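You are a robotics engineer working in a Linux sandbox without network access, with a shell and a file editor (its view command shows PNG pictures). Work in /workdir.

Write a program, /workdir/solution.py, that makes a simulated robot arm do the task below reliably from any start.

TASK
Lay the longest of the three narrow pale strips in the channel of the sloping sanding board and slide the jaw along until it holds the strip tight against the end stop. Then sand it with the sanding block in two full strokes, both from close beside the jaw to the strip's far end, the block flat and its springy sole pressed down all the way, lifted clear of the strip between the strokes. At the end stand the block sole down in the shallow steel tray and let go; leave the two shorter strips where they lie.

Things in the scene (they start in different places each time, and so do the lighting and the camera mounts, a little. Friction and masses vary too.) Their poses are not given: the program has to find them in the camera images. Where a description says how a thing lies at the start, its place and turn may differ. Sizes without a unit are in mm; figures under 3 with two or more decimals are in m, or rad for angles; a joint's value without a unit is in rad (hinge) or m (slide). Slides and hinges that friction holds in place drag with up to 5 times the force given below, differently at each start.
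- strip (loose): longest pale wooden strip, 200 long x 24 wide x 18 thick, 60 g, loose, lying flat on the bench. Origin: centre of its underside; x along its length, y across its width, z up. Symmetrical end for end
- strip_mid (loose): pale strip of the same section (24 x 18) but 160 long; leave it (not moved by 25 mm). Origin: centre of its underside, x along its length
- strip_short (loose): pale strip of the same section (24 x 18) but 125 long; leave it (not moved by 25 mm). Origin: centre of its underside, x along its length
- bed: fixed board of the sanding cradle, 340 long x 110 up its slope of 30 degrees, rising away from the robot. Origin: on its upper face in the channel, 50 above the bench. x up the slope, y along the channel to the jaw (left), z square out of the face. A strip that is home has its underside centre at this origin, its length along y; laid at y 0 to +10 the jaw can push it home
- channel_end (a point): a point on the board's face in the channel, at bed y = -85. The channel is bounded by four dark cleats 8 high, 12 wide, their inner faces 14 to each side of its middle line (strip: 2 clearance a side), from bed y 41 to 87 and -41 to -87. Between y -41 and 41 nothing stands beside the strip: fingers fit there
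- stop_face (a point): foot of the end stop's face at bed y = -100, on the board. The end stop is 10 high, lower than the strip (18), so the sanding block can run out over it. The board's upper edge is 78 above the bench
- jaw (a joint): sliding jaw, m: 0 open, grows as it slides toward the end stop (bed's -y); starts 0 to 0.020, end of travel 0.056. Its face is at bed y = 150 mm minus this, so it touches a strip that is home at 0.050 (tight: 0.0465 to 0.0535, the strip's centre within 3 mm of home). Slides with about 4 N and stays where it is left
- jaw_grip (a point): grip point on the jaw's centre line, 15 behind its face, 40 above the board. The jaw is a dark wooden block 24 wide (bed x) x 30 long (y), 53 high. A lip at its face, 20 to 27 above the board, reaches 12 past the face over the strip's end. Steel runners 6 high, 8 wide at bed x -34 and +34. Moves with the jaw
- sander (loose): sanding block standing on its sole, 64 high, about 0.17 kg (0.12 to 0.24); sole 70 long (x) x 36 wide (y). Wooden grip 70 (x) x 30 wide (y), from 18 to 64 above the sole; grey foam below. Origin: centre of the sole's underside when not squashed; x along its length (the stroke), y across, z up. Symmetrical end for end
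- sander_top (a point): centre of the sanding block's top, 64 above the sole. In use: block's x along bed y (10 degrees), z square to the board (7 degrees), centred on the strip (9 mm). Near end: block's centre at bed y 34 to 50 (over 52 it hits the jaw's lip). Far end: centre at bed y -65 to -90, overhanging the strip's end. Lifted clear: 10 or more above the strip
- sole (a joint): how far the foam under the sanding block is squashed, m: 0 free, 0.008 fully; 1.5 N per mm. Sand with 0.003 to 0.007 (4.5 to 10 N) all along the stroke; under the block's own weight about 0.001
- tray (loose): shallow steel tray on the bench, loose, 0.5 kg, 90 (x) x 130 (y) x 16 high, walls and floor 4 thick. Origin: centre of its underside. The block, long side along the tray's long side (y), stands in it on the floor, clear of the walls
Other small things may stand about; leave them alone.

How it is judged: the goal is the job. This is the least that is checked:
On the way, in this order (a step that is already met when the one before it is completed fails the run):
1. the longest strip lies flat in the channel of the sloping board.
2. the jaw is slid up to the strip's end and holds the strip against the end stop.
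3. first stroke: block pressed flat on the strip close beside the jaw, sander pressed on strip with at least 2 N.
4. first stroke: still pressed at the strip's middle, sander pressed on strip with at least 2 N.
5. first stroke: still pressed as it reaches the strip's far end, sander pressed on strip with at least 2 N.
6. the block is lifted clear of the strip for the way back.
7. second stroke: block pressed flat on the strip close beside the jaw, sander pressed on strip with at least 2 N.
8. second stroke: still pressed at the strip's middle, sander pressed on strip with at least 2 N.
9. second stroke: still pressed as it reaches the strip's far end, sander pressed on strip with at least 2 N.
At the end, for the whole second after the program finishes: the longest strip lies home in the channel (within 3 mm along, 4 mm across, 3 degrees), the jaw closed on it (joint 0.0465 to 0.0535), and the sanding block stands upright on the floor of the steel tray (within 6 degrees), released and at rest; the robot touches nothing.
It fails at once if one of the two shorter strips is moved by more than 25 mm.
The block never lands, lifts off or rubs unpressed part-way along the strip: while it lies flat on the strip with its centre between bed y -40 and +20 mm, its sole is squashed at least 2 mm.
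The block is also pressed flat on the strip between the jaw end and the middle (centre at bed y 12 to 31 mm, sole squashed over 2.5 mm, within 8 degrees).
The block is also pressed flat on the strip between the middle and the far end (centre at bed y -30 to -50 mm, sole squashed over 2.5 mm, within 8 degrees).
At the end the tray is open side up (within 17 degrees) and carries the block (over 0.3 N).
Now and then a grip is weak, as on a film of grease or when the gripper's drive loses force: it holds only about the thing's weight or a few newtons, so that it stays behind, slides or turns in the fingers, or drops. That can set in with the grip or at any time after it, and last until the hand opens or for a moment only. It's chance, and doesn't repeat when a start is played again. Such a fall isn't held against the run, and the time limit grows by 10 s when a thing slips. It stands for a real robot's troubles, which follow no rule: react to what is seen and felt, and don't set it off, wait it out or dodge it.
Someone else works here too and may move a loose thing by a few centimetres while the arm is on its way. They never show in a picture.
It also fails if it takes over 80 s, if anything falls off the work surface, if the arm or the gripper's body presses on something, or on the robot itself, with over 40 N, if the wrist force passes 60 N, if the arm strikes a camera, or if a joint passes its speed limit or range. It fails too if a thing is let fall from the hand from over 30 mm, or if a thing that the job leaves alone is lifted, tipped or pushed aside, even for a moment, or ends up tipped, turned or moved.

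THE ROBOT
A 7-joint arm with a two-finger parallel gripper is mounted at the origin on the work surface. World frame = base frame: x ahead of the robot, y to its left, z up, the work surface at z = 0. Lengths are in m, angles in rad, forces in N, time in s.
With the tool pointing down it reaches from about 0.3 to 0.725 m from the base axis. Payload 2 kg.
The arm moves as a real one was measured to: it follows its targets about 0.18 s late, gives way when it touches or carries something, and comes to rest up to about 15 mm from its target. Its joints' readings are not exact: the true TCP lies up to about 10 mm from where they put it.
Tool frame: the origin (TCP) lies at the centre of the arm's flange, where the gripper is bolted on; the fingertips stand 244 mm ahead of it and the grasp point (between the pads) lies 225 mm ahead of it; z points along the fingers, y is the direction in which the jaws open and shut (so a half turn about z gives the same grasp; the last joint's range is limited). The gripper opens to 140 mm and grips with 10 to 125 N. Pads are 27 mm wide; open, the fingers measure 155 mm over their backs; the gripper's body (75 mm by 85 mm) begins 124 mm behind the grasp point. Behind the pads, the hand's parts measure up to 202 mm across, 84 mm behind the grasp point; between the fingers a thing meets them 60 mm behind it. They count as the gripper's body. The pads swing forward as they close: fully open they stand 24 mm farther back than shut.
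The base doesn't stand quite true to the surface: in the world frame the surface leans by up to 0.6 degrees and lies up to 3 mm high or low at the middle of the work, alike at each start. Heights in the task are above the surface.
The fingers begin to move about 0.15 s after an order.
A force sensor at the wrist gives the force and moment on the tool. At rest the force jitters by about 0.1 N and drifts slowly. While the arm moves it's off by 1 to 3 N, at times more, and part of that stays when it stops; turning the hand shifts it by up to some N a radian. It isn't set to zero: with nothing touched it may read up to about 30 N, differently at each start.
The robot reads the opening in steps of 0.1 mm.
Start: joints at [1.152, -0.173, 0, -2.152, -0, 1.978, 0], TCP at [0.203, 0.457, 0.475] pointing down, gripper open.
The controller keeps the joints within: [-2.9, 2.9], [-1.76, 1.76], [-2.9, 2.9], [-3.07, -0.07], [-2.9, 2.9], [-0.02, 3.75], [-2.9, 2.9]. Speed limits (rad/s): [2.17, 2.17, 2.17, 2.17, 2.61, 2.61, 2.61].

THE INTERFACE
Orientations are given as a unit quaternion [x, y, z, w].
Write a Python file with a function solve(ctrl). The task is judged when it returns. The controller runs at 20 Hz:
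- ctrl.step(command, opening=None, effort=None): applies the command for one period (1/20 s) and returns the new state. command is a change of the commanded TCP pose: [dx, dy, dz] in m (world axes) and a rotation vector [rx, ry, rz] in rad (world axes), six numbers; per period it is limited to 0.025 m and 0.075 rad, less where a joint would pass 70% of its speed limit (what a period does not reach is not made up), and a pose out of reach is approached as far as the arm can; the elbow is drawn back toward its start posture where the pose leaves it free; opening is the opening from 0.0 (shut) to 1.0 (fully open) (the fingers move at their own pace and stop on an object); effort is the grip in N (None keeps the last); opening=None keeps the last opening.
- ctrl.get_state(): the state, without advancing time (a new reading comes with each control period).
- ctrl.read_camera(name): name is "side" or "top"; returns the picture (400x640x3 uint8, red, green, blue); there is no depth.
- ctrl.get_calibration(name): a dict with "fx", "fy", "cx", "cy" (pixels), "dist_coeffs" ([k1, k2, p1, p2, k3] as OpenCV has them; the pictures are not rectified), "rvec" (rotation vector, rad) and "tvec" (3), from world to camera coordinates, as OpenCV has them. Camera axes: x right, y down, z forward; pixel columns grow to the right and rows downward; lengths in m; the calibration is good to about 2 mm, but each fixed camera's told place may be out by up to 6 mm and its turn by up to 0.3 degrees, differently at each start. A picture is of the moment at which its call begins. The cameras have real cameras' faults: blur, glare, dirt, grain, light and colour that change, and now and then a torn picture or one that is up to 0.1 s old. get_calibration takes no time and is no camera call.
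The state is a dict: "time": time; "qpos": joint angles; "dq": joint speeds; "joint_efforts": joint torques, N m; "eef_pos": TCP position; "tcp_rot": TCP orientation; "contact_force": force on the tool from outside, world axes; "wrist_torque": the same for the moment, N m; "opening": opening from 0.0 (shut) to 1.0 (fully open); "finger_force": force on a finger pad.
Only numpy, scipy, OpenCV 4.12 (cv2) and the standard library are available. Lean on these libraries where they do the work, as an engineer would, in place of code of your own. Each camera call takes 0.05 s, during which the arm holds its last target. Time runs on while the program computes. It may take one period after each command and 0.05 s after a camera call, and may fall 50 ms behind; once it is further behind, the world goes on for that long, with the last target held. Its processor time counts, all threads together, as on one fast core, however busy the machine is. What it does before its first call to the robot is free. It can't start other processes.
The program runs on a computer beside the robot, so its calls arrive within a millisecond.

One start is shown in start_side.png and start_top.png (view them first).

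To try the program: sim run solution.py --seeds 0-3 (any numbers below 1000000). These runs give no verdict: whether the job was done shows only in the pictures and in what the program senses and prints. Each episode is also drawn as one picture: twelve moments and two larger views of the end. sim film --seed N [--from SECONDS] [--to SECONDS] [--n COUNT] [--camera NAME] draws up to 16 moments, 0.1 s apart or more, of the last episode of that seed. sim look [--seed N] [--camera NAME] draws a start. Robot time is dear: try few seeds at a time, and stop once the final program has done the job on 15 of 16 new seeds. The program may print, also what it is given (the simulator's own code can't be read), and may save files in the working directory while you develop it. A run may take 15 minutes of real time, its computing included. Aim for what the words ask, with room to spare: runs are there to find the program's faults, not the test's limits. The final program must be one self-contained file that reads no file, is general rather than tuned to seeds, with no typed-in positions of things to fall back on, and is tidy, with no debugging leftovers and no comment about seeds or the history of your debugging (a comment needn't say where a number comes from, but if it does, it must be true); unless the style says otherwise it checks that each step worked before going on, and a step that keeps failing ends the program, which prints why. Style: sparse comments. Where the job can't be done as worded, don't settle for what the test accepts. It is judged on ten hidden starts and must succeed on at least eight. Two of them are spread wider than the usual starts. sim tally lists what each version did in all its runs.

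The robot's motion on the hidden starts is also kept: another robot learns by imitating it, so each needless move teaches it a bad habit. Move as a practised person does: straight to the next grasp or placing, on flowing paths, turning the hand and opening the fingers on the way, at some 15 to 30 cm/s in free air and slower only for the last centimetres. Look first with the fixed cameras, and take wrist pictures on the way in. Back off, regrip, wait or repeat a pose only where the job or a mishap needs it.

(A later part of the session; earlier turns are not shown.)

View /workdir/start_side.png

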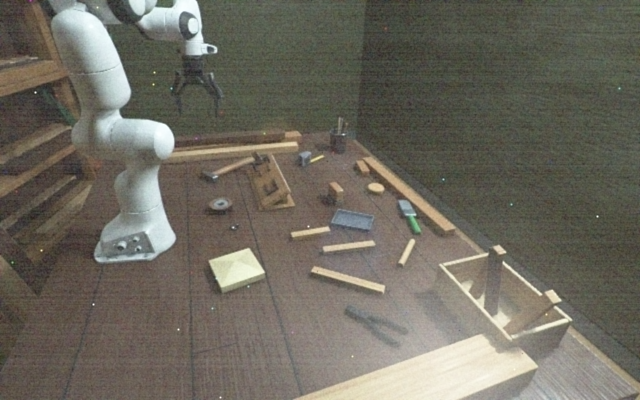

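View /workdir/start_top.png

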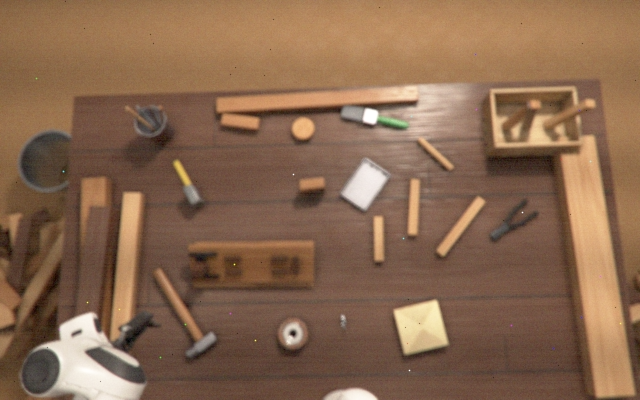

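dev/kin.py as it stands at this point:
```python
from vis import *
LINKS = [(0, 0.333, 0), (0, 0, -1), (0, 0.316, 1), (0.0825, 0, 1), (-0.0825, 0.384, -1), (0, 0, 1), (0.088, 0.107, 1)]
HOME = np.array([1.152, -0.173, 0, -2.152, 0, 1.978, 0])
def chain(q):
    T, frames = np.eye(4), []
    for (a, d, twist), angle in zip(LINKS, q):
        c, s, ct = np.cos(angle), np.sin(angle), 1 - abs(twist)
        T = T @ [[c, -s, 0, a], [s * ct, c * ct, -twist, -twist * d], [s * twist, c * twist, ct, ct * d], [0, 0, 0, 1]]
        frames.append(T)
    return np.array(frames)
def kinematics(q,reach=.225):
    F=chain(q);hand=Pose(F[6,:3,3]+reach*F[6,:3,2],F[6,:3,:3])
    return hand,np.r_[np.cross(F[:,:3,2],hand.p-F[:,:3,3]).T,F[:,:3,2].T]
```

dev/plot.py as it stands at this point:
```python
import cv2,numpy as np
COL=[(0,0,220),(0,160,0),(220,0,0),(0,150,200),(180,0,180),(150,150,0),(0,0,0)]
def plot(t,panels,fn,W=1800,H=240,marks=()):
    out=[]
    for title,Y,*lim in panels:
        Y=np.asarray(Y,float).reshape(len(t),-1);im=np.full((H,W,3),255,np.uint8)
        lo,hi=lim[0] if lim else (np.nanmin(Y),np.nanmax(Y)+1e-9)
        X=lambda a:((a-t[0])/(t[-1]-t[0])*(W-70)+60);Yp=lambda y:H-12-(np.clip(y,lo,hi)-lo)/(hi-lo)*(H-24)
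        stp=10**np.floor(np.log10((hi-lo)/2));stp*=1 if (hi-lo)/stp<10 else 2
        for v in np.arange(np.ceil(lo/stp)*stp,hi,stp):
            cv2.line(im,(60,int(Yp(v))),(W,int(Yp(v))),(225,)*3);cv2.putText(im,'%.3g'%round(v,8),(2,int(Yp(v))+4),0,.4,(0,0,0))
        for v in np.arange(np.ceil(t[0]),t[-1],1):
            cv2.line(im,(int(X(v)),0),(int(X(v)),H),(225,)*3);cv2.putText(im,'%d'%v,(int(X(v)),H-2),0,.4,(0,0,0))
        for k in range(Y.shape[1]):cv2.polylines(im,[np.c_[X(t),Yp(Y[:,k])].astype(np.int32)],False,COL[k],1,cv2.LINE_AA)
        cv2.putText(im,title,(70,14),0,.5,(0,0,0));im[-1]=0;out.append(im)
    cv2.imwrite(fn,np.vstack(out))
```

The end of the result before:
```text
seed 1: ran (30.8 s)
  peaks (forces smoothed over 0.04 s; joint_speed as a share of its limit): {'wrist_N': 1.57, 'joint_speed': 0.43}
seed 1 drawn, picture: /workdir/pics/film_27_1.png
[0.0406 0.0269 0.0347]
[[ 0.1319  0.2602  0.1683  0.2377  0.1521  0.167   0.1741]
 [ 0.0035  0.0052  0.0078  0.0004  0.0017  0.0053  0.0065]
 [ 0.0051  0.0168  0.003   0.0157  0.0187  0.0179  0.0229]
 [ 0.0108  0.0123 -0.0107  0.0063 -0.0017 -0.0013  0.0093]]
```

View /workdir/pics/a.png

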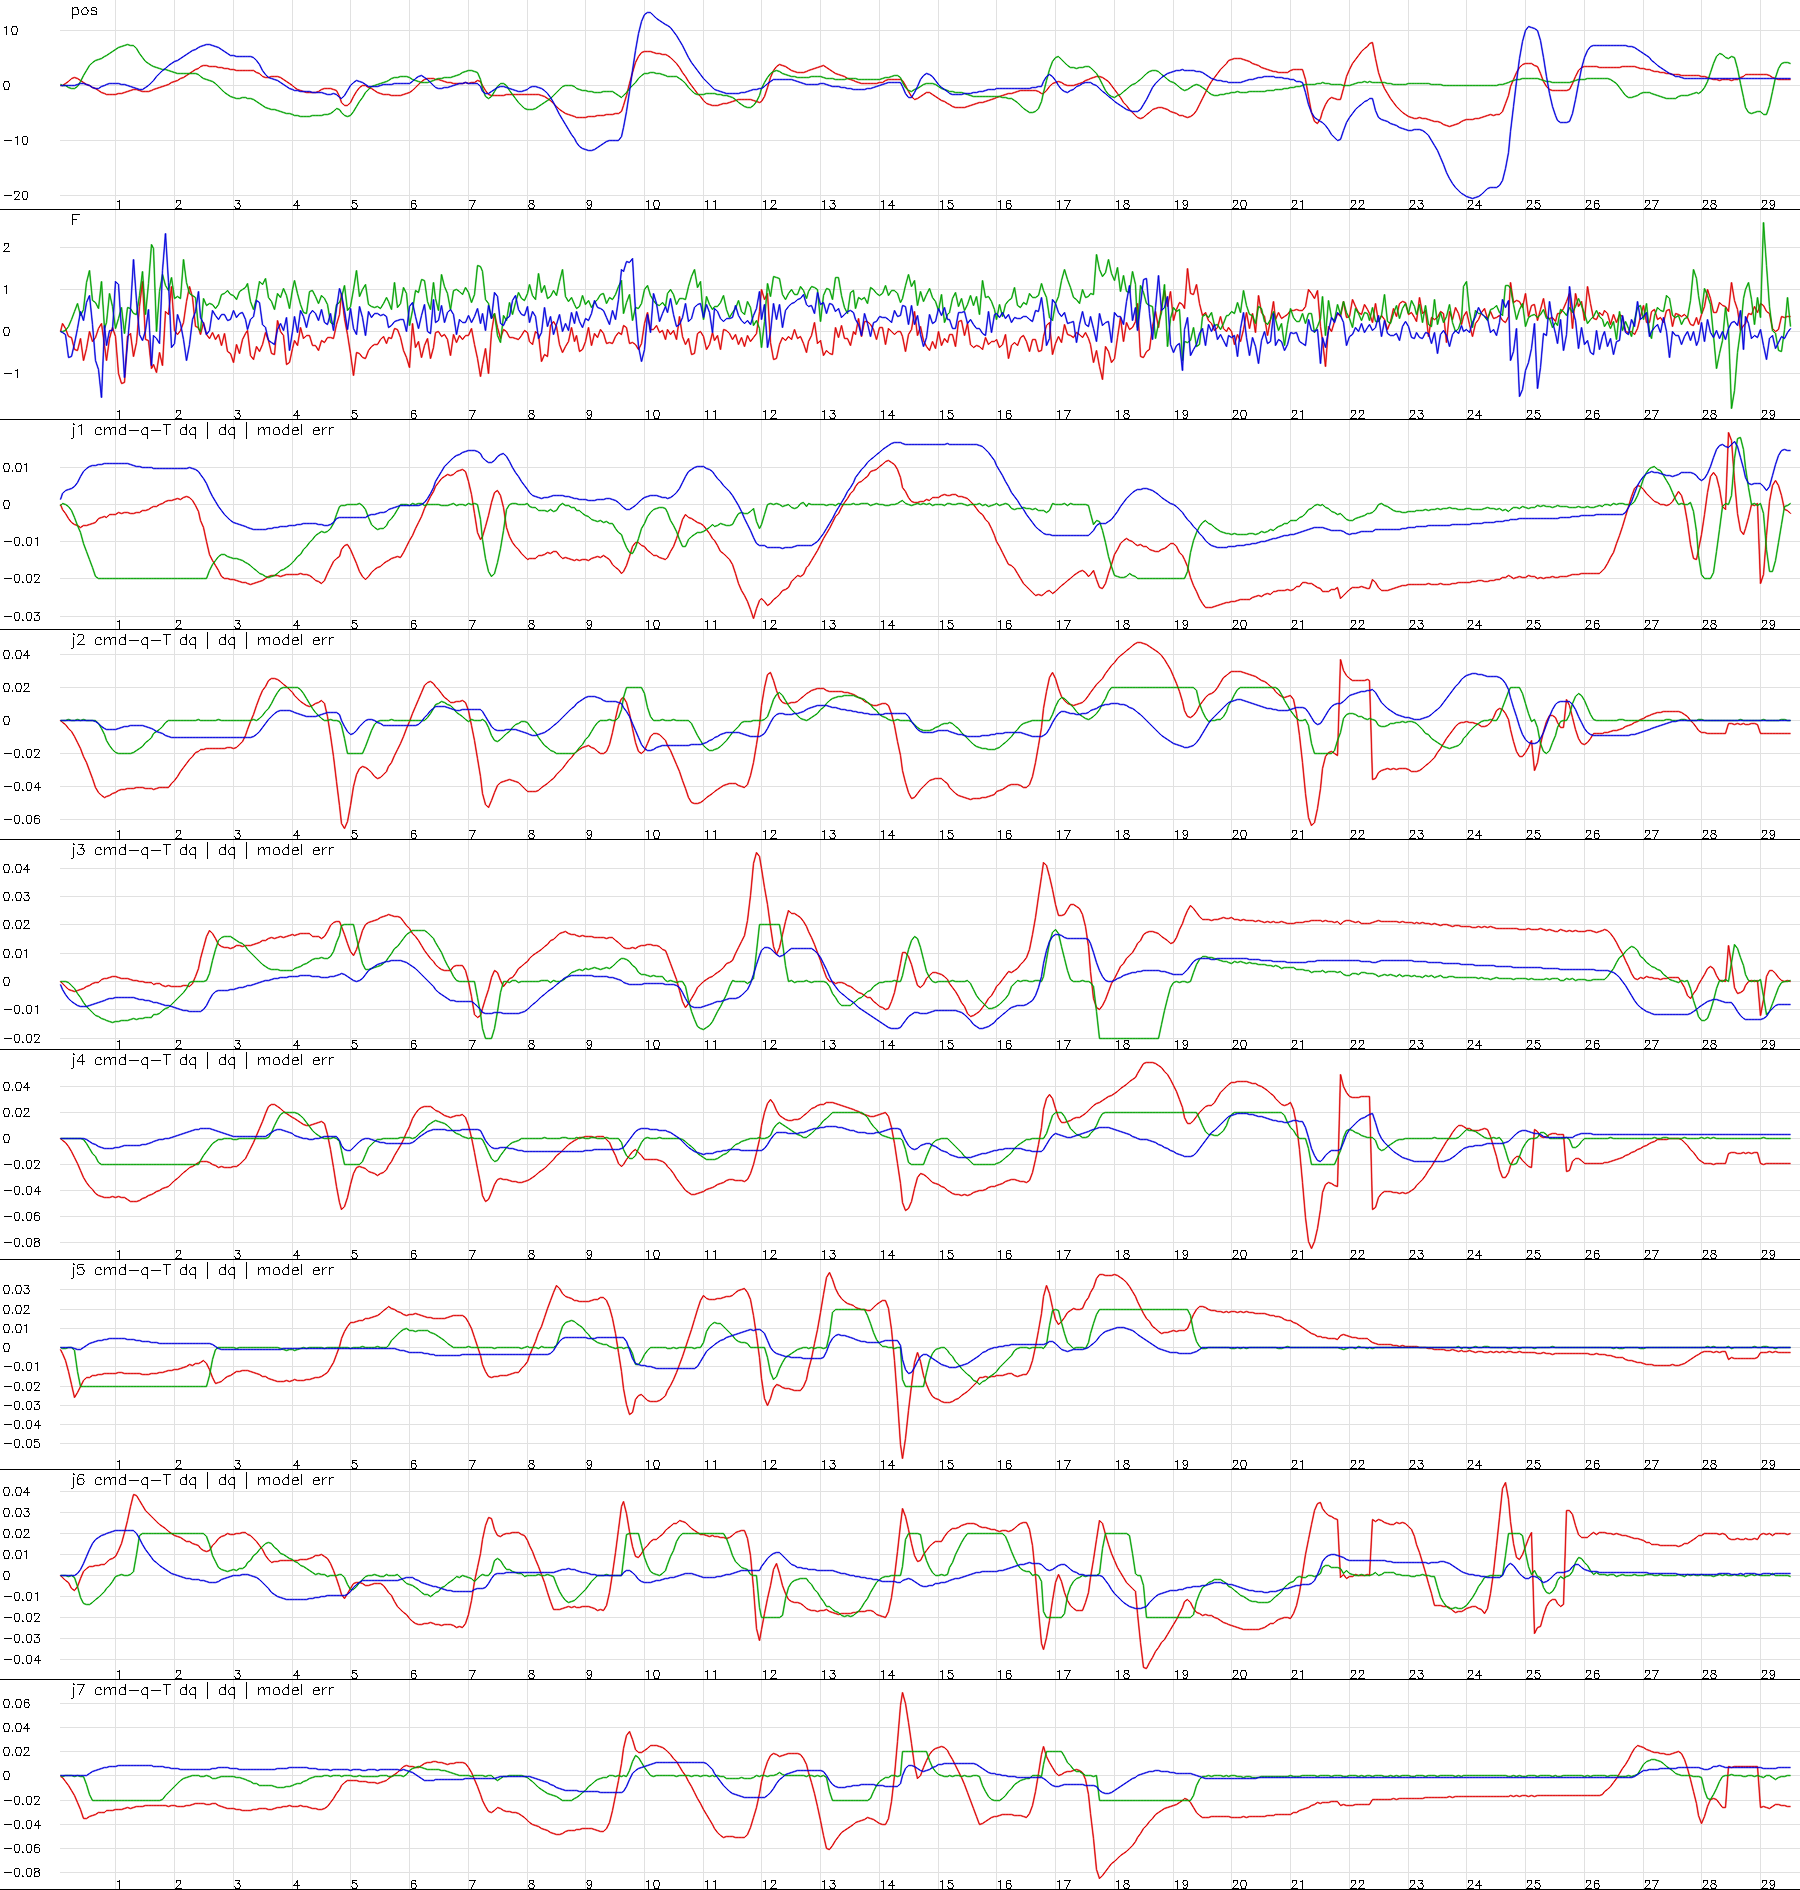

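```bash
cd /workdir; cat > dev/dyn.py <<'E'
from kin import *
MASS=[4.97,0.647,3.23,3.59,1.226,1.667,0.735,1.2]
COM=np.array([(0.003875,0.002081,-0.04762),(-0.003141,-0.02872,0.003495),(0.02752,0.03925,-0.0665),(-0.05317,0.1044,0.02745),(-0.01195,0.04107,-0.03844),(0.06015,-0.01412,-0.01052),(0.01052,-0.00425,-0.045),(0,0,.1)])
def mass(q):
    F=chain(q);M=np.zeros((7,7))
    for i in range(8):
        k=min(i,6);p=F[k,:3,:3]@COM[i]+F[k,:3,3];Jv=np.cross(F[:,:3,2],p-F[:,:3,3]).T;Jw=F[:,:3,2].T.copy();Jv[:,k+1:]=0;Jw[:,k+1:]=0
        M+=MASS[i]*Jv.T@Jv+[.01,.01,.03,.025,.025,.004,.005,.004][i]*Jw.T@Jw
    return M
KQ=np.array([40,30,50,25,35,25,10.]);DQ=np.array([4,6,5,5,3,2,1.])
E
cat > dev/a4.py <<'E'
import sys,glob,pickle;sys.path.insert(0,'dev')
from dyn import *;from plot import *
from functools import lru_cache
np.set_printoptions(precision=3,suppress=True,linewidth=200)
L=pickle.load(open('data/x2.pkl','rb'))['log']
g=lambda k:np.array([l[0][k] for l in L]);t=g('time');Q=g('qpos');C=np.array([l[1] for l in L]);n=len(t)
@lru_cache(50)
def ik(k3,k5):
    q=Q[0].copy();out=[];k=np.array([0,0,k3,0,k5,0,0])
    for c in C[:n]:
        tg=Pose(c[:3],Rot.from_quat(c[3:]).as_matrix())
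        for it in range(2):
            h,J=kinematics(q,0);Ji=np.linalg.pinv(J)
            q=q+Ji@h.to(tg)+(it==0)*(np.eye(7)-Ji@J)@(k*(HOME-q))
        out.append(q)
    return np.array(out)
dt=.0125;ts=t[0]-.05+dt*np.arange(1,4*n+1)
J0=np.array([kinematics(q,0)[1] for q in Q]);Js=np.array([kinematics(q)[1] for q in Q]);Ms=np.array([mass(q) for q in Q])
Av=np.einsum('nki,nkj->nij',J0[:,:3],J0[:,:3]);Aw=np.einsum('nki,nkj->nij',J0[:,3:],J0[:,3:])
def sim(X):
    U=np.array([[np.interp(ts-x[2],np.r_[t[0]-.05,t],np.r_[Q[0,j],ik(x[0],x[1])[:,j]]) for j in range(7)] for x in X]).transpose(2,0,1)
    kv,kw,dv,dw,ks,arm=X[:,3:9].T[:,:,None,None];dq=X[:,9:16];fr=X[:,16:23]
    q=np.tile(Q[0],(len(X),1));v=q*0;f=q*0;out=[];I=np.eye(7)
    for i,u in enumerate(U):
        if i%4==0:
            k=i//4;K=kv*Av[k]+kw*Aw[k]+ks*np.diag(KQ);M=Ms[k]+arm*I;A=M/dt+dv*Av[k]+dw*Aw[k]+dq[:,:,None]*I
        b=np.einsum('bij,bj->bi',M,v)/dt+np.einsum('bij,bj->bi',K,u-q);v=v.copy()
        for it in range(6):
            for j in range(7):
                r=b[:,j]-(A[:,j]*v).sum(1)+A[:,j,j]*v[:,j];v[:,j]=(r-np.clip(r,-fr[:,j],fr[:,j]))/A[:,j,j]
        q=q+v*dt
        if i%4==3:out.append(q)
    return np.array(out).transpose(1,0,2)
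def res(X):
    e=sim(X)-Q;p=np.einsum('nij,bnj->bni',Js,e)*[1,1,1,.3,.3,.3]
    return np.c_[p.reshape(len(X),-1),(e*[.1,.5,.1,.5,.2,.5,.2]).reshape(len(X),-1)]*1e3
x0=np.r_[.04,.03,.02,750,15,37,2,1,.1,DQ,[.8,.9,.8,.8,.6,.4,.4]]
def jac(x):
    h=x0*.02;R=res(np.vstack([x,x+np.diag(h)]));return ((R[1:]-R[0])/h[:,None]).T
r=least_squares(lambda x:res(x[None])[0],x0,jac,bounds=(0,np.inf),x_scale=x0,loss='soft_l1',max_nfev=20)
print(r.x[:9],r.x[9:16],r.x[16:]);np.save('data/arm.npy',r.x)
e=sim(r.x[None])[0]-Q;p=np.einsum('nij,nj->ni',Js,e)
plot(t[:n],[('pos',p[:,:3]*1e3),('rot',p[:,3:]*57),('q',e)],'pics/a.png')
E
OPENBLAS_NUM_THREADS=1 python3 dev/a4.py
```

View /workdir/pics/a.png

```text
[  0.042   0.027   0.044 324.845  10.338  29.922   1.701   0.892   0.096] [ 6.496  4.262 10.749  5.697  3.984  2.332  1.569] [0.717 1.075 0.608 1.446 0.84  0.382 0.518]
```

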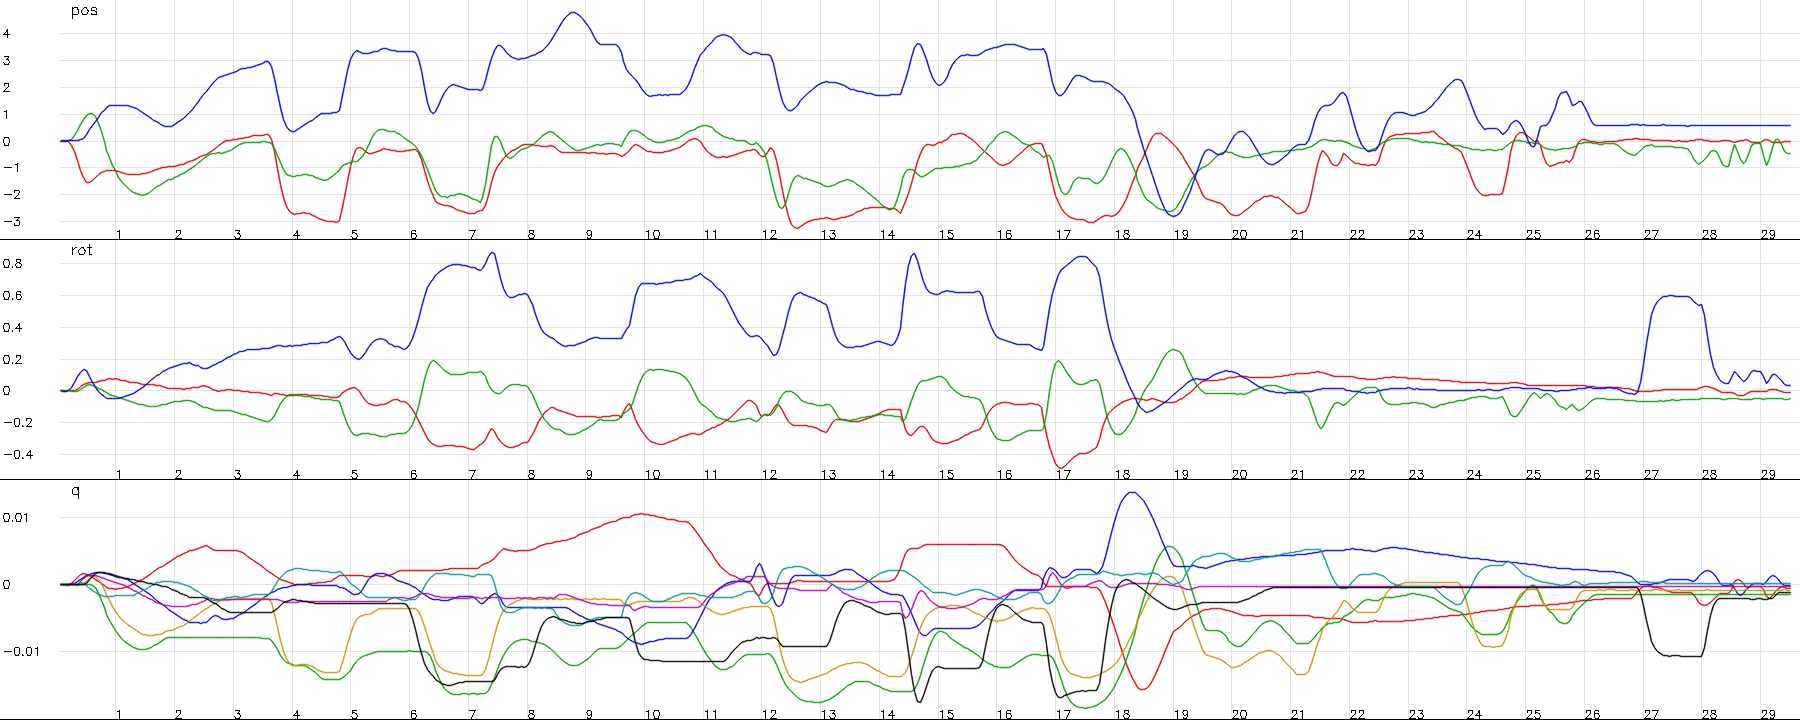

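```bash
cd /workdir; python3 - <<'E'
s=open('dev/a4.py').read()
s=s.replace("+ks*np.diag(KQ)","+np.diag(KQ)").replace("np.einsum('bij,bj->bi',K,u-q);","np.einsum('bij,bj->bi',K,u-q)+X[:,23:30]-1;")
s=s.replace("x0=np.r_[.04,.03,.02,750,15,37,2,1,.1,DQ,[.8,.9,.8,.8,.6,.4,.4]]","x0=np.r_[.042,.027,.04,400,12,37,2,1,.1,DQ,[.8,1.1,.7,1.5,.9,.4,.5],[1]*7]").replace("r.x[16:]","r.x[16:23],r.x[23:]-1")
s+='''
L=pickle.load(open(glob.glob('data/x1*')[0],'rb'))['log'];L=[l for l in L if l[0]['time']<5.8]
t=g('time');Q=g('qpos');C=np.array([l[1] for l in L]);n=len(t);ik.cache_clear();ts=t[0]-.05+dt*np.arange(1,4*n+1)
J0=np.array([kinematics(q,0)[1] for q in Q]);Js=np.array([kinematics(q)[1] for q in Q]);Ms=np.array([mass(q) for q in Q])
Av=np.einsum('nki,nkj->nij',J0[:,:3],J0[:,:3]);Aw=np.einsum('nki,nkj->nij',J0[:,3:],J0[:,3:])
p2=np.einsum('nij,nj->ni',Js,sim(r.x[None])[0]-Q);print(p.std(0)*1e3);print(p2[::8]*1e3)
'''
open('dev/a4.py','w').write(s)
E
OPENBLAS_NUM_THREADS=1 python3 dev/a4.py
```

```text
[  0.042   0.027   0.057 412.12   15.733  41.413   2.228   0.482   0.068] [4.753 6.896 8.979 6.352 3.947 2.717 1.645] [0.853 1.218 0.693 1.236 1.019 0.455 0.524] [-0.106  0.712 -0.25   0.149  0.128 -0.013  0.207]
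[0.656 0.351 0.469 1.117 0.686 2.102]
[[ 0.     0.     0.     0.     0.     0.   ]
 [-0.317  0.144  0.017  0.043  0.015  0.685]
 [-1.289  0.252 -0.394 -0.614  0.725 -0.788]
 [-2.706  0.378 -1.228 -1.171  2.246 -1.584]
 [-2.947 -0.4   -1.233 -3.903 -0.465 -2.691]
 [-3.    -1.653 -0.428 -0.867 -0.095 -4.771]
 [-2.225 -0.963  0.041  5.796 -0.717 -5.683]
 [-2.609 -1.861 -1.318  2.893  1.095 -4.459]
 [-2.797 -3.584 -1.464  0.49   1.11  -4.42 ]
 [-0.985 -2.443 -0.308  1.013 -1.468 -3.131]
 [-0.816 -2.228 -0.354  1.393 -1.537 -1.98 ]
 [-0.928 -2.035 -0.343  1.979 -1.284 -1.406]
 [-0.599 -2.086 -0.872  1.992 -1.211 -1.459]]
```

```bash
cd /workdir; cat > dev/fake.py <<'E'
from dyn import *
X=np.load('data/arm.npy')
class Fake:
    def __init__(s,q=HOME,fs=1,seed=0,env=None):
        s.rng=np.random.default_rng(seed);s.q=np.array(q,float);s.qc=s.q.copy();s.v=np.zeros(7);s.t=0;s.hist=[s.qc]*10;s.cmd=kinematics(s.q,0)[0]
        s.fr=X[16:23]*fs;s.env=env;s.W=np.zeros(6);s.op=1
    def get_state(s):
        h=kinematics(s.q,0)[0]
        return dict(time=s.t,qpos=s.q.copy(),dq=s.v.copy(),eef_pos=h.p,tcp_rot=Rot.from_matrix(h.R).as_quat(),contact_force=s.W[:3]+s.rng.normal(size=3)*.35,wrist_torque=np.zeros(3),opening=s.op,finger_force=0)
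    def step(s,d,opening=None,effort=None):
        s.cmd=s.cmd.moved(np.asarray(d));q=s.qc;k=np.array([0,0,X[0],0,X[1],0,0])
        for it in range(2):
            h,J=kinematics(q,0);Ji=np.linalg.pinv(J);q=q+Ji@h.to(s.cmd)+(it==0)*(np.eye(7)-Ji@J)@(k*(HOME-q))
        J=kinematics(s.q,0)[1];Av=J[:3].T@J[:3];Aw=J[3:].T@J[3:];dt=.0125
        K=X[3]*Av+X[4]*Aw+np.diag(KQ);M=mass(s.q)+X[8]*np.eye(7);A=M/dt+X[5]*Av+X[6]*Aw+np.diag(X[9:16])
        for i in range(4):
            s.hist.append(s.qc+(q-s.qc)*(i+1)/4);u=(s.hist[-5]+s.hist[-6])/2
            b=M@s.v/dt+K@(u-s.q)+X[23:]-1
            if s.env:
                h,Jg=kinematics(s.q);s.W=s.env(h,Jg@s.v);b+=Jg.T@s.W
            v=s.v.copy()
            for it in range(5):
                for j in range(7):
                    r=b[j]-A[j]@v+A[j,j]*v[j];v[j]=(r-min(max(r,-s.fr[j]),s.fr[j]))/A[j,j]
            s.v=v;s.q=s.q+v*dt
        s.qc=q;s.t+=.05
        return s.get_state()
E
cat > dev/tune.py <<'E'
import sys;sys.path.insert(0,'dev')
from fake import *;from plot import *
np.set_printoptions(precision=3,suppress=True,linewidth=200)
FR=np.array([.85,1.2,.7,1.25,1.,.45,.5]);BI=np.array([-.1,.7,-.25,.15,.1,0,.2]);VI=np.array([.8,3.9,4,3.8,.5,.3,.6]);KX=np.repeat([400,15],3)
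EL=np.array([0,0,.84,0,.54,0,0]);GR=Pose([0,0,.225],np.eye(3));D=np.diag([1.,-1,-1])
def solveq(p):
    q=HOME.copy();h0=kinematics(q)[0];d=h0.to(p)
    for i in range(40):
        h,J=kinematics(q);Ji=np.linalg.pinv(J);q=q+Ji@h.to(h0.moved(d*min(1,i/20)))-(np.eye(7)-Ji@J)@(EL*q*.07)
    return q
def run(P,case,fs):
    kp,ki,ke,v0,ff,al,lp,kd=P
    A,B=case;c=Fake(solveq(A),fs);st=c.get_state();cmd=c.cmd
    segs=[(.2,1.8,A.to(B.moved(np.r_[-B.R[:,2]*.04,0,0,0]))),(1.5,1.,np.r_[B.R[:,2]*.025,0,0,0]),(2.8,.4,np.r_[.002,-.003,0,0,0,.01]),(3.4,1,np.r_[B.R[:,2]*.015,0,0,0]),(4.6,2,np.r_[0,-.12,0,0,0,0])]
    def ref(t):
        p=A
        for t0,T,d in segs:
            s=np.clip((t-t0)/T,0,1);p=p.moved(d*(10*s**3-15*s**4+6*s**5))
        return p
    hist=[A]*3;ex=A;I=np.zeros(6);sg=np.zeros(7);E=[];O=[];pe=np.zeros(6)
    for k in range(140):
        r=ref(k*.05);h,J=kinematics(st['qpos']);J0=kinematics(st['qpos'],0)[1];Ji=np.linalg.pinv(J)
        ex=ex.moved(al*ex.to(hist[-2]));e=h.to(ex);vr=hist[-1].to(r)*20;hist.append(r)
        v=Ji@vr-(np.eye(7)-Ji@J)@(EL*st['qpos'])
        sg+=lp*(np.tanh((v+ke*Ji@e)/v0)-sg);I+=ki*.05*e
        tau=ff*FR*sg+VI*v-BI
        off=J@np.linalg.solve(J0.T*KX@J0+np.diag(KQ),tau)+kp*e+I+kd*(e-pe);pe=e
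        tg=r.moved(off)@GR.inv();st=c.step(cmd.to(tg));cmd=tg;E.append(e);O.append(off)
    return np.array(E),np.array(O)
H=lambda p,R:Pose(p,R@turn(np.pi/2*EZ)@D)
cases=[(H([.5,-.2,.1],turn(.5*EZ)@turn(-.45*EX)),H([.45,.12,.08],SLOPE@turn(-.45*EX))),(H([.45,.2,.2],np.eye(3)),H([.66,.05,.04],turn(.6*EZ))),(H([.55,-.25,.1],turn(-.5*EZ)@turn(.6*EX)),H([.42,0,.08],SLOPE@turn(.6*EX)))]
W=np.array([1,1,1,.12,.12,.12])*1e3
def cost(P):
    c=0
    for cs,fs in zip(cases*2,[1,1.15,.85,.85,1,1.15]):
        E,O=run(P,cs,fs);c+=((E[48:]*W)**2).sum(1).mean()+.05*((E[:48]*W)**2).sum(1).mean()+.15*((np.diff(O,2,axis=0)*W)**2).sum(1).mean()
    return c/6
if __name__=='__main__':
    from multiprocessing import Pool
    P=np.array([.5,2.5,3,.02,.8,.33,.5,.5]);rng=np.random.default_rng(0)
    with Pool(4) as pool:
        print(cost([0,0,0,1,0,.33,.5,0]),cost([.5,2.5,0,1,0,.33,.5,0]),cost(P))
        for it in range(14):
            C=P*np.exp(rng.normal(size=(20,8))*[.3,.3,.3,.3,.08,.06,.15,.4]);C[:,6]=np.minimum(C[:,6],1);v=np.array(pool.map(cost,C));P=np.exp(np.log(C[np.argsort(v)[:5]]).mean(0));print(P,v.min(),flush=True)
    pan=[]
    for cs in cases:
        E,O=run(P,cs,1);pan+=[('e',E*W,(-5,5)),('off',O*W)]
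    plot(np.arange(140)*.05,pan,'pics/a.png')
E
OPENBLAS_NUM_THREADS=1 python3 dev/tune.py
```

View /workdir/pics/a.png

```text
67.72971028879691 7.775687790232727 3.4498678753672856
[0.623 2.68  3.304 0.014 0.814 0.34  0.471 0.623] 2.0781367316559702
[0.839 2.546 3.787 0.013 0.865 0.343 0.459 0.682] 1.6033660918876766
[0.894 2.08  3.9   0.011 0.909 0.345 0.464 0.724] 1.6487577430165634
[0.909 2.08  3.859 0.011 0.976 0.36  0.465 0.653] 1.5656581739159707
[0.998 2.202 3.789 0.009 1.013 0.363 0.472 0.771] 1.4481537723183748
[0.912 2.031 3.741 0.009 1.032 0.361 0.469 0.768] 1.4587409118430565
[0.863 2.089 4.003 0.008 1.023 0.376 0.487 1.04 ] 1.4786123218373142
[0.975 1.779 3.949 0.009 1.018 0.368 0.462 0.962] 1.4878682308126525
[1.136 1.915 4.48  0.008 1.025 0.36  0.418 0.948] 1.5009920981593392
[1.107 2.124 4.526 0.008 1.031 0.366 0.409 0.748] 1.4283466422564361
[1.036 1.596 3.256 0.007 1.024 0.361 0.408 0.769] 1.3993623603300591
[0.962 1.462 3.234 0.007 1.06  0.359 0.395 0.781] 1.5003969528628123
[1.074 1.522 3.195 0.01  1.019 0.362 0.393 0.9  ] 1.48947183966905
[0.962 1.612 3.662 0.01  1.025 0.365 0.419 0.774] 1.5282102102197683
```

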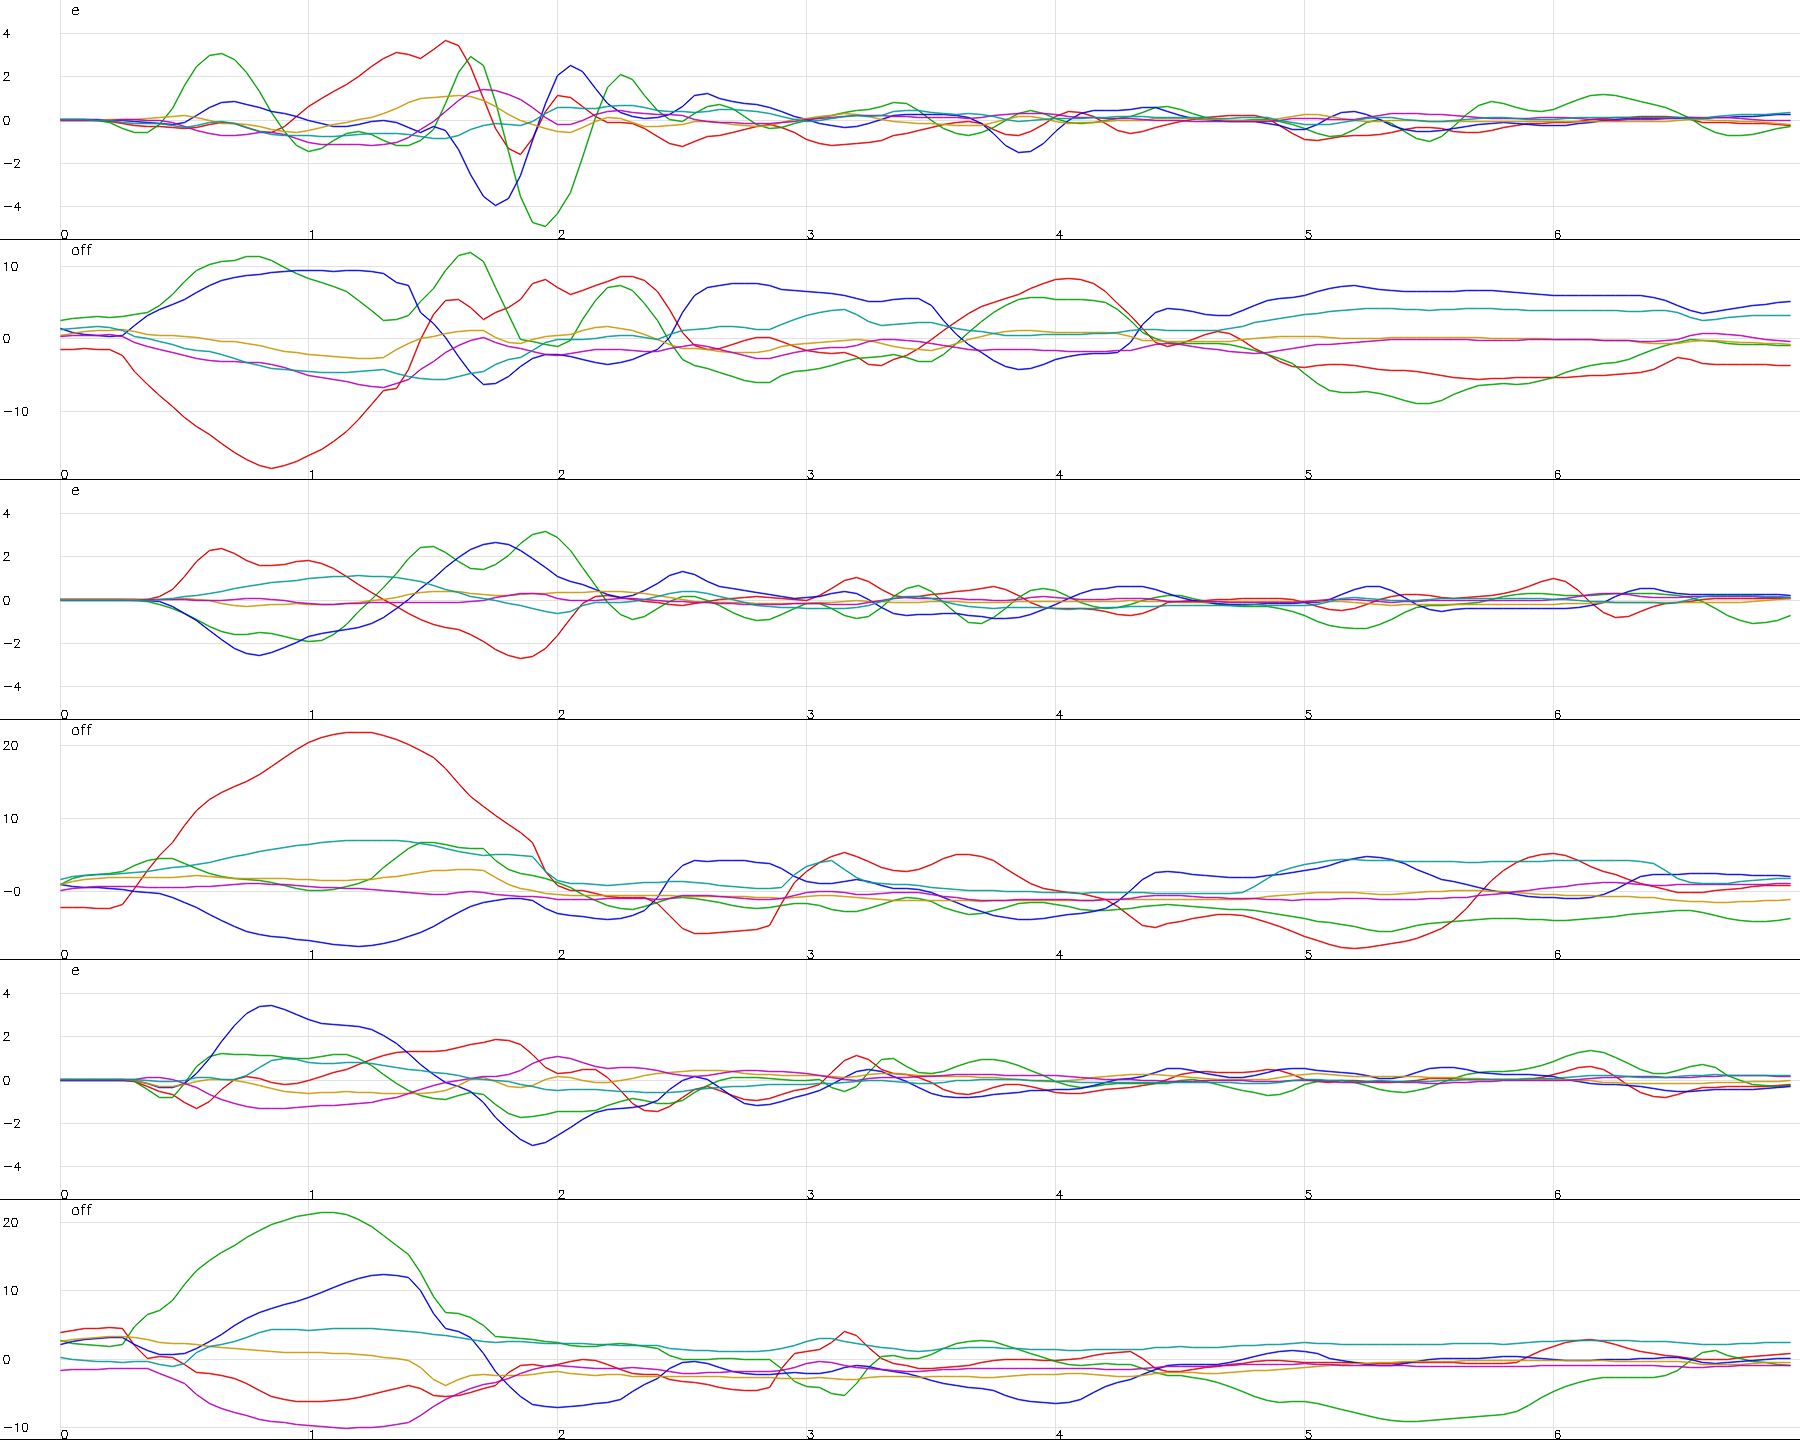

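```bash
cd /workdir; cat > dev/k1.py <<'E'
import sys;sys.path.insert(0,'dev')
from tune import *
np.set_printoptions(precision=2)
def walk(q,p,n=25):
    h0=kinematics(q)[0];d=h0.to(p)
    for i in range(n+5):
        h,J=kinematics(q);Ji=np.linalg.pinv(J);q=q+Ji@h.to(h0.moved(d*min(1,(i+1)/n)))-(np.eye(7)-Ji@J)@(EL*q*.07)
    return q
q0=solveq(H([.55,0,.15],np.eye(3)))
for bx,by in[(.39,0),(.43,0),(.41,.2),(.45,.12),(.5,0),(.53,.14)]:
    print(bx,by)
    for lean in(0,15,25,35,45,-25,-35,-45):
        R=SLOPE@turn(-np.radians(lean)*EX);q=q0;o=''
        for y,z in((.04,.1),(-.08,.065),(-.08,.09)):
            q=walk(q,H(np.array([bx,by,.05])+SLOPE@[0,y,z],R));F=chain(q);o+=str(q)+' d%.3f '%np.linalg.norm(F[5,:3,3]-[0,0,.333])
        print('  ',lean,o)
E
OPENBLAS_NUM_THREADS=1 python3 dev/k1.py
```

```text
0.39 0
   0 [ 0.15 -1.19  0.02 -3.35 -0.14  2.67 -1.3 ] d0.113 [-0.15 -0.79 -0.29 -3.29 -0.04  3.01 -1.94] d0.131 [-0.23 -1.01 -0.19 -3.31  0.07  2.8  -1.99] d0.125 
   15 [ 0.22 -1.    0.28 -3.23 -0.41  2.58 -0.76] d0.150 [-0.35 -0.8   0.21 -3.31 -0.44  3.07 -1.23] d0.125 [-0.22 -1.05  0.15 -3.35 -0.26  2.84 -1.38] d0.113 
   25 [ 0.26 -0.8   0.4  -3.1  -0.59  2.44 -0.45] d0.192 [-0.37 -0.79  0.41 -3.24 -0.82  2.94 -0.68] d0.148 [-0.2  -0.98  0.35 -3.3  -0.53  2.77 -0.92] d0.129 
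   35 [ 0.33 -0.55  0.43 -2.95 -0.74  2.23 -0.19] d0.241 [-0.04 -0.59  0.26 -3.1  -1.19  2.53 -0.18] d0.192 [-0.03 -0.77  0.31 -3.16 -0.96  2.52 -0.4 ] d0.171 
   45 [ 0.44 -0.29  0.38 -2.79 -0.83  1.99  0.01] d0.293 [ 0.29 -0.35  0.13 -2.97 -1.22  2.2   0.03] d0.233 [ 0.28 -0.49  0.17 -3.02 -1.11  2.18 -0.07] d0.218 
   -25 [ 0.03 -1.04 -0.49 -3.27  0.31  2.62 -2.24] d0.138 [ 0.02 -0.62 -0.77 -3.01  0.48  2.59 -2.76] d0.223 [-0.21 -0.66 -0.54 -3.01  0.55  2.45 -2.78] d0.221 
   -35 [ 0.06 -0.86 -0.65 -3.15  0.5   2.51 -2.57] d0.176 [ 0.   -0.38 -0.8  -2.83  0.71  2.31 -3.04] d0.278 [-0.35 -0.4  -0.48 -2.84  0.75  2.18 -3.06] d0.275 
   -45 [ 0.08 -0.6  -0.75 -3.    0.71  2.3  -2.89] d0.225 [-0.27 -0.07 -0.59 -2.65  0.87  1.97 -3.26] d0.336 [-0.61 -0.15 -0.28 -2.68  0.83  1.92 -3.22] d0.329 
0.43 0
   0 [ 0.1  -0.85  0.02 -3.23 -0.17  2.9  -1.3 ] d0.150 [-0.03 -0.57 -0.34 -3.17 -0.07  3.13 -1.86] d0.169 [-0.11 -0.74 -0.22 -3.2   0.05  2.97 -1.93] d0.161 
   15 [ 0.07 -0.77  0.3  -3.12 -0.54  2.73 -0.71] d0.185 [-0.52 -0.59  0.36 -3.17 -0.56  3.18 -1.1 ] d0.169 [-0.34 -0.75  0.24 -3.22 -0.34  3.02 -1.29] d0.154 
   25 [ 0.14 -0.62  0.37 -3.   -0.75  2.52 -0.38] d0.226 [-0.46 -0.56  0.4  -3.05 -1.19  2.93 -0.38] d0.207 [-0.37 -0.73  0.38 -3.14 -0.8   2.89 -0.72] d0.178 
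   35 [ 0.29 -0.41  0.35 -2.85 -0.88  2.25 -0.15] d0.273 [ 0.01 -0.41  0.16 -2.96 -1.32  2.5  -0.1 ] d0.237 [-0.02 -0.55  0.22 -3.02 -1.17  2.5  -0.25] d0.218 
   45 [ 0.44 -0.19  0.3  -2.7  -0.92  1.99  0.01] d0.320 [ 0.28 -0.23  0.07 -2.86 -1.28  2.2   0.04] d0.271 [ 0.26 -0.35  0.11 -2.9  -1.21  2.19 -0.05] d0.256 
   -25 [ 0.24 -0.82 -0.55 -3.15  0.45  2.78 -2.31] d0.176 [ 0.24 -0.52 -0.86 -2.91  0.58  2.66 -2.77] d0.254 [-0.02 -0.55 -0.61 -2.92  0.63  2.53 -2.79] d0.250 
   -35 [ 0.24 -0.68 -0.67 -3.03  0.7   2.58 -2.67] d0.214 [ 0.07 -0.25 -0.76 -2.74  0.87  2.29 -3.09] d0.310 [-0.31 -0.29 -0.42 -2.76  0.86  2.2  -3.07] d0.304 
   -45 [ 0.14 -0.43 -0.67 -2.88  0.91  2.27 -2.98] d0.263 [-0.33  0.01 -0.45 -2.57  0.96  1.96 -3.24] d0.362 [-0.6  -0.07 -0.2  -2.6   0.91  1.93 -3.2 ] d0.353 
0.41 0.2
   0 [ 0.31 -0.56  0.48 -2.96 -0.35  2.82 -0.49] d0.237 [ 0.12 -0.62  0.26 -3.17 -0.4   3.05 -0.81] d0.170 [ 0.24 -0.78  0.21 -3.2  -0.26  2.9  -0.9 ] d0.161 
   15 [ 0.44 -0.35  0.46 -2.72 -0.65  2.41 -0.12] d0.316 [ 0.3  -0.49  0.26 -2.97 -0.87  2.64 -0.2 ] d0.235 [ 0.34 -0.61  0.29 -3.   -0.69  2.58 -0.34] d0.224 
   25 [ 0.59 -0.16  0.4  -2.54 -0.73  2.14  0.02] d0.370 [ 0.56 -0.32  0.16 -2.82 -0.94  2.34 -0.01] d0.283 [ 0.57 -0.42  0.18 -2.85 -0.84  2.3  -0.09] d0.275 
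   35 [ 0.73  0.03  0.32 -2.37 -0.75  1.89  0.09] d0.422 [ 0.74 -0.14  0.08 -2.67 -0.92  2.11  0.08] d0.331 [ 0.76 -0.22  0.09 -2.69 -0.86  2.06  0.03] d0.324 
   45 [ 0.84  0.22  0.25 -2.18 -0.74  1.68  0.12] d0.473 [ 0.87  0.05  0.02 -2.51 -0.87  1.91  0.13] d0.380 [ 0.9  -0.02  0.02 -2.53 -0.84  1.87  0.1 ] d0.373 
   -25 [ 0.91 -0.58 -0.3  -3.18  0.46  3.3  -1.56] d0.167 [ 0.71 -0.71 -0.76 -3.23  0.24  3.19 -1.96] d0.150 [ 0.51 -0.84 -0.53 -3.26  0.29  3.02 -1.94] d0.139 
   -35 [ 1.29 -0.77 -0.82 -3.16  0.8   3.39 -2.16] d0.174 [ 0.79 -0.79 -1.01 -3.16  0.5   3.04 -2.41] d0.173 [ 0.57 -0.85 -0.78 -3.2   0.51  2.9  -2.35] d0.161 
   -45 [ 0.93 -0.6  -0.61 -3.    1.67  2.85 -3.07] d0.225 [ 0.44 -0.42 -0.68 -2.97  1.24  2.48 -3.1 ] d0.234 [ 0.19 -0.52 -0.45 -3.02  1.17  2.41 -2.99] d0.217 
0.45 0.12
   0 [ 0.18 -0.58  0.32 -3.03 -0.31  2.93 -0.79] d0.213 [-0.02 -0.49  0.08 -3.13 -0.3   3.17 -1.21] d0.181 [ 0.05 -0.66  0.06 -3.16 -0.15  3.03 -1.32] d0.171 
   15 [ 0.26 -0.45  0.4  -2.84 -0.69  2.57 -0.3 ] d0.278 [-0.1  -0.48  0.31 -2.99 -0.97  2.87 -0.39] d0.229 [-0.04 -0.62  0.32 -3.05 -0.68  2.82 -0.62] d0.209 
   25 [ 0.41 -0.28  0.35 -2.68 -0.8   2.29 -0.11] d0.327 [ 0.24 -0.35  0.16 -2.87 -1.1   2.52 -0.13] d0.266 [ 0.22 -0.47  0.21 -2.91 -0.96  2.5  -0.25] d0.253 
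   35 [ 0.57 -0.09  0.29 -2.52 -0.84  2.03  0.  ] d0.376 [ 0.48 -0.2   0.07 -2.75 -1.09  2.25  0.  ] d0.306 [ 0.47 -0.29  0.11 -2.78 -1.02  2.21 -0.07] d0.295 
   45 [ 0.69  0.1   0.23 -2.36 -0.84  1.81  0.06] d0.425 [ 0.65 -0.02  0.01 -2.61 -1.04  2.03  0.08] d0.349 [ 0.66 -0.1   0.03 -2.64 -1.    1.99  0.03] d0.339 
   -25 [ 0.78 -0.65 -0.51 -3.12  0.58  3.15 -2.  ] d0.184 [ 0.65 -0.64 -0.91 -3.06  0.43  3.01 -2.36] d0.206 [ 0.43 -0.7  -0.69 -3.08  0.46  2.89 -2.33] d0.197 
   -35 [ 0.83 -0.67 -0.68 -3.04  1.06  2.99 -2.61] d0.213 [ 0.64 -0.54 -0.98 -2.92  0.82  2.73 -2.81] d0.250 [ 0.38 -0.57 -0.74 -2.96  0.81  2.63 -2.76] d0.239 
   -45 [ 0.5  -0.46 -0.55 -2.94  1.31  2.54 -2.98] d0.245 [ 0.05 -0.15 -0.5  -2.76  1.16  2.2  -3.17] d0.303 [-0.2  -0.24 -0.27 -2.8   1.11  2.15 -3.11] d0.291 
0.5 0
   0 [ 0.03 -0.49  0.04 -3.02 -0.22  3.06 -1.29] d0.217 [ 0.2  -0.31 -0.46 -2.97 -0.05  3.19 -1.8 ] d0.236 [ 0.05 -0.43 -0.3  -2.99  0.06  3.09 -1.88] d0.227 
   15 [-0.07 -0.46  0.28 -2.9  -0.82  2.81 -0.55] d0.257 [-0.7  -0.31  0.44 -2.85 -1.23  3.13 -0.51] d0.273 [-0.52 -0.43  0.33 -2.97 -0.75  3.1  -0.94] d0.236 
   25 [ 0.12 -0.35  0.24 -2.79 -0.99  2.52 -0.28] d0.293 [-0.17 -0.26  0.11 -2.8  -1.43  2.76 -0.2 ] d0.290 [-0.22 -0.38  0.16 -2.86 -1.26  2.77 -0.36] d0.270 
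   35 [ 0.3  -0.21  0.21 -2.67 -1.04  2.25 -0.12] d0.331 [ 0.09 -0.18  0.03 -2.75 -1.4   2.46 -0.08] d0.307 [ 0.05 -0.29  0.09 -2.79 -1.31  2.46 -0.17] d0.291 
   45 [ 0.46 -0.03  0.16 -2.54 -1.03  2.01 -0.03] d0.372 [ 0.31 -0.05 -0.02 -2.66 -1.33  2.21  0.01] d0.334 [ 0.27 -0.15  0.03 -2.7  -1.28  2.2  -0.05] d0.320 
   -25 [ 0.47 -0.51 -0.59 -2.91  0.82  2.84 -2.56] d0.254 [ 0.31 -0.22 -0.75 -2.69  0.97  2.57 -2.97] d0.324 [-0.04 -0.28 -0.43 -2.72  0.94  2.5  -2.92] d0.315 
   -35 [ 0.26 -0.35 -0.53 -2.8   1.06  2.5  -2.89] d0.291 [-0.17 -0.03 -0.41 -2.55  1.06  2.22 -3.12] d0.367 [-0.4  -0.11 -0.2  -2.58  1.01  2.19 -3.07] d0.358 
   -45 [ 0.05 -0.16 -0.46 -2.68  1.13  2.18 -3.06] d0.329 [-0.41  0.14 -0.26 -2.4   1.04  1.97 -3.19] d0.411 [-0.6   0.06 -0.09 -2.44  0.99  1.96 -3.14] d0.401 
0.53 0.14
   0 [ 0.06 -0.28  0.31 -2.77 -0.62  2.96 -0.6 ] d0.299 [-0.18 -0.21  0.21 -2.86 -0.6   3.18 -0.93] d0.272 [-0.03 -0.32  0.13 -2.91 -0.32  3.11 -1.15] d0.254 
   15 [ 0.34 -0.17  0.22 -2.59 -0.9   2.54 -0.22] d0.356 [ 0.13 -0.18  0.07 -2.7  -1.17  2.77 -0.23] d0.321 [ 0.09 -0.28  0.14 -2.75 -1.02  2.75 -0.36] d0.304 
   25 [ 0.5  -0.05  0.17 -2.45 -0.92  2.27 -0.12] d0.397 [ 0.35 -0.1   0.01 -2.62 -1.16  2.49 -0.12] d0.347 [ 0.32 -0.19  0.07 -2.66 -1.08  2.47 -0.19] d0.335 
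   35 [ 0.63  0.1   0.13 -2.3  -0.91  2.03 -0.06] d0.441 [ 0.53  0.01 -0.04 -2.51 -1.12  2.25 -0.05] d0.381 [ 0.51 -0.07  0.   -2.54 -1.07  2.22 -0.09] d0.370 
   45 [ 0.74  0.26  0.08 -2.13 -0.89  1.82 -0.03] d0.486 [ 0.68  0.16 -0.09 -2.37 -1.06  2.05 -0.01] d0.420 [ 0.67  0.09 -0.06 -2.41 -1.04  2.01 -0.03] d0.410 
   -25 [ 0.86 -0.29 -0.47 -2.75  1.34  3.03 -2.63] d0.305 [ 0.5  -0.2  -0.5  -2.71  1.32  2.78 -2.92] d0.317 [ 0.31 -0.29 -0.32 -2.77  1.2   2.76 -2.79] d0.299 
   -35 [ 0.53 -0.24 -0.33 -2.72  1.49  2.71 -2.89] d0.314 [ 0.14 -0.1  -0.32 -2.65  1.33  2.46 -3.05] d0.338 [ 0.   -0.19 -0.19 -2.69  1.26  2.44 -2.97] d0.324 
   -45 [ 0.32 -0.15 -0.29 -2.68  1.49  2.4  -3.02] d0.327 [-0.08  0.04 -0.24 -2.55  1.3   2.19 -3.13] d0.367 [-0.22 -0.05 -0.11 -2.6   1.25  2.18 -3.08] d0.354
```

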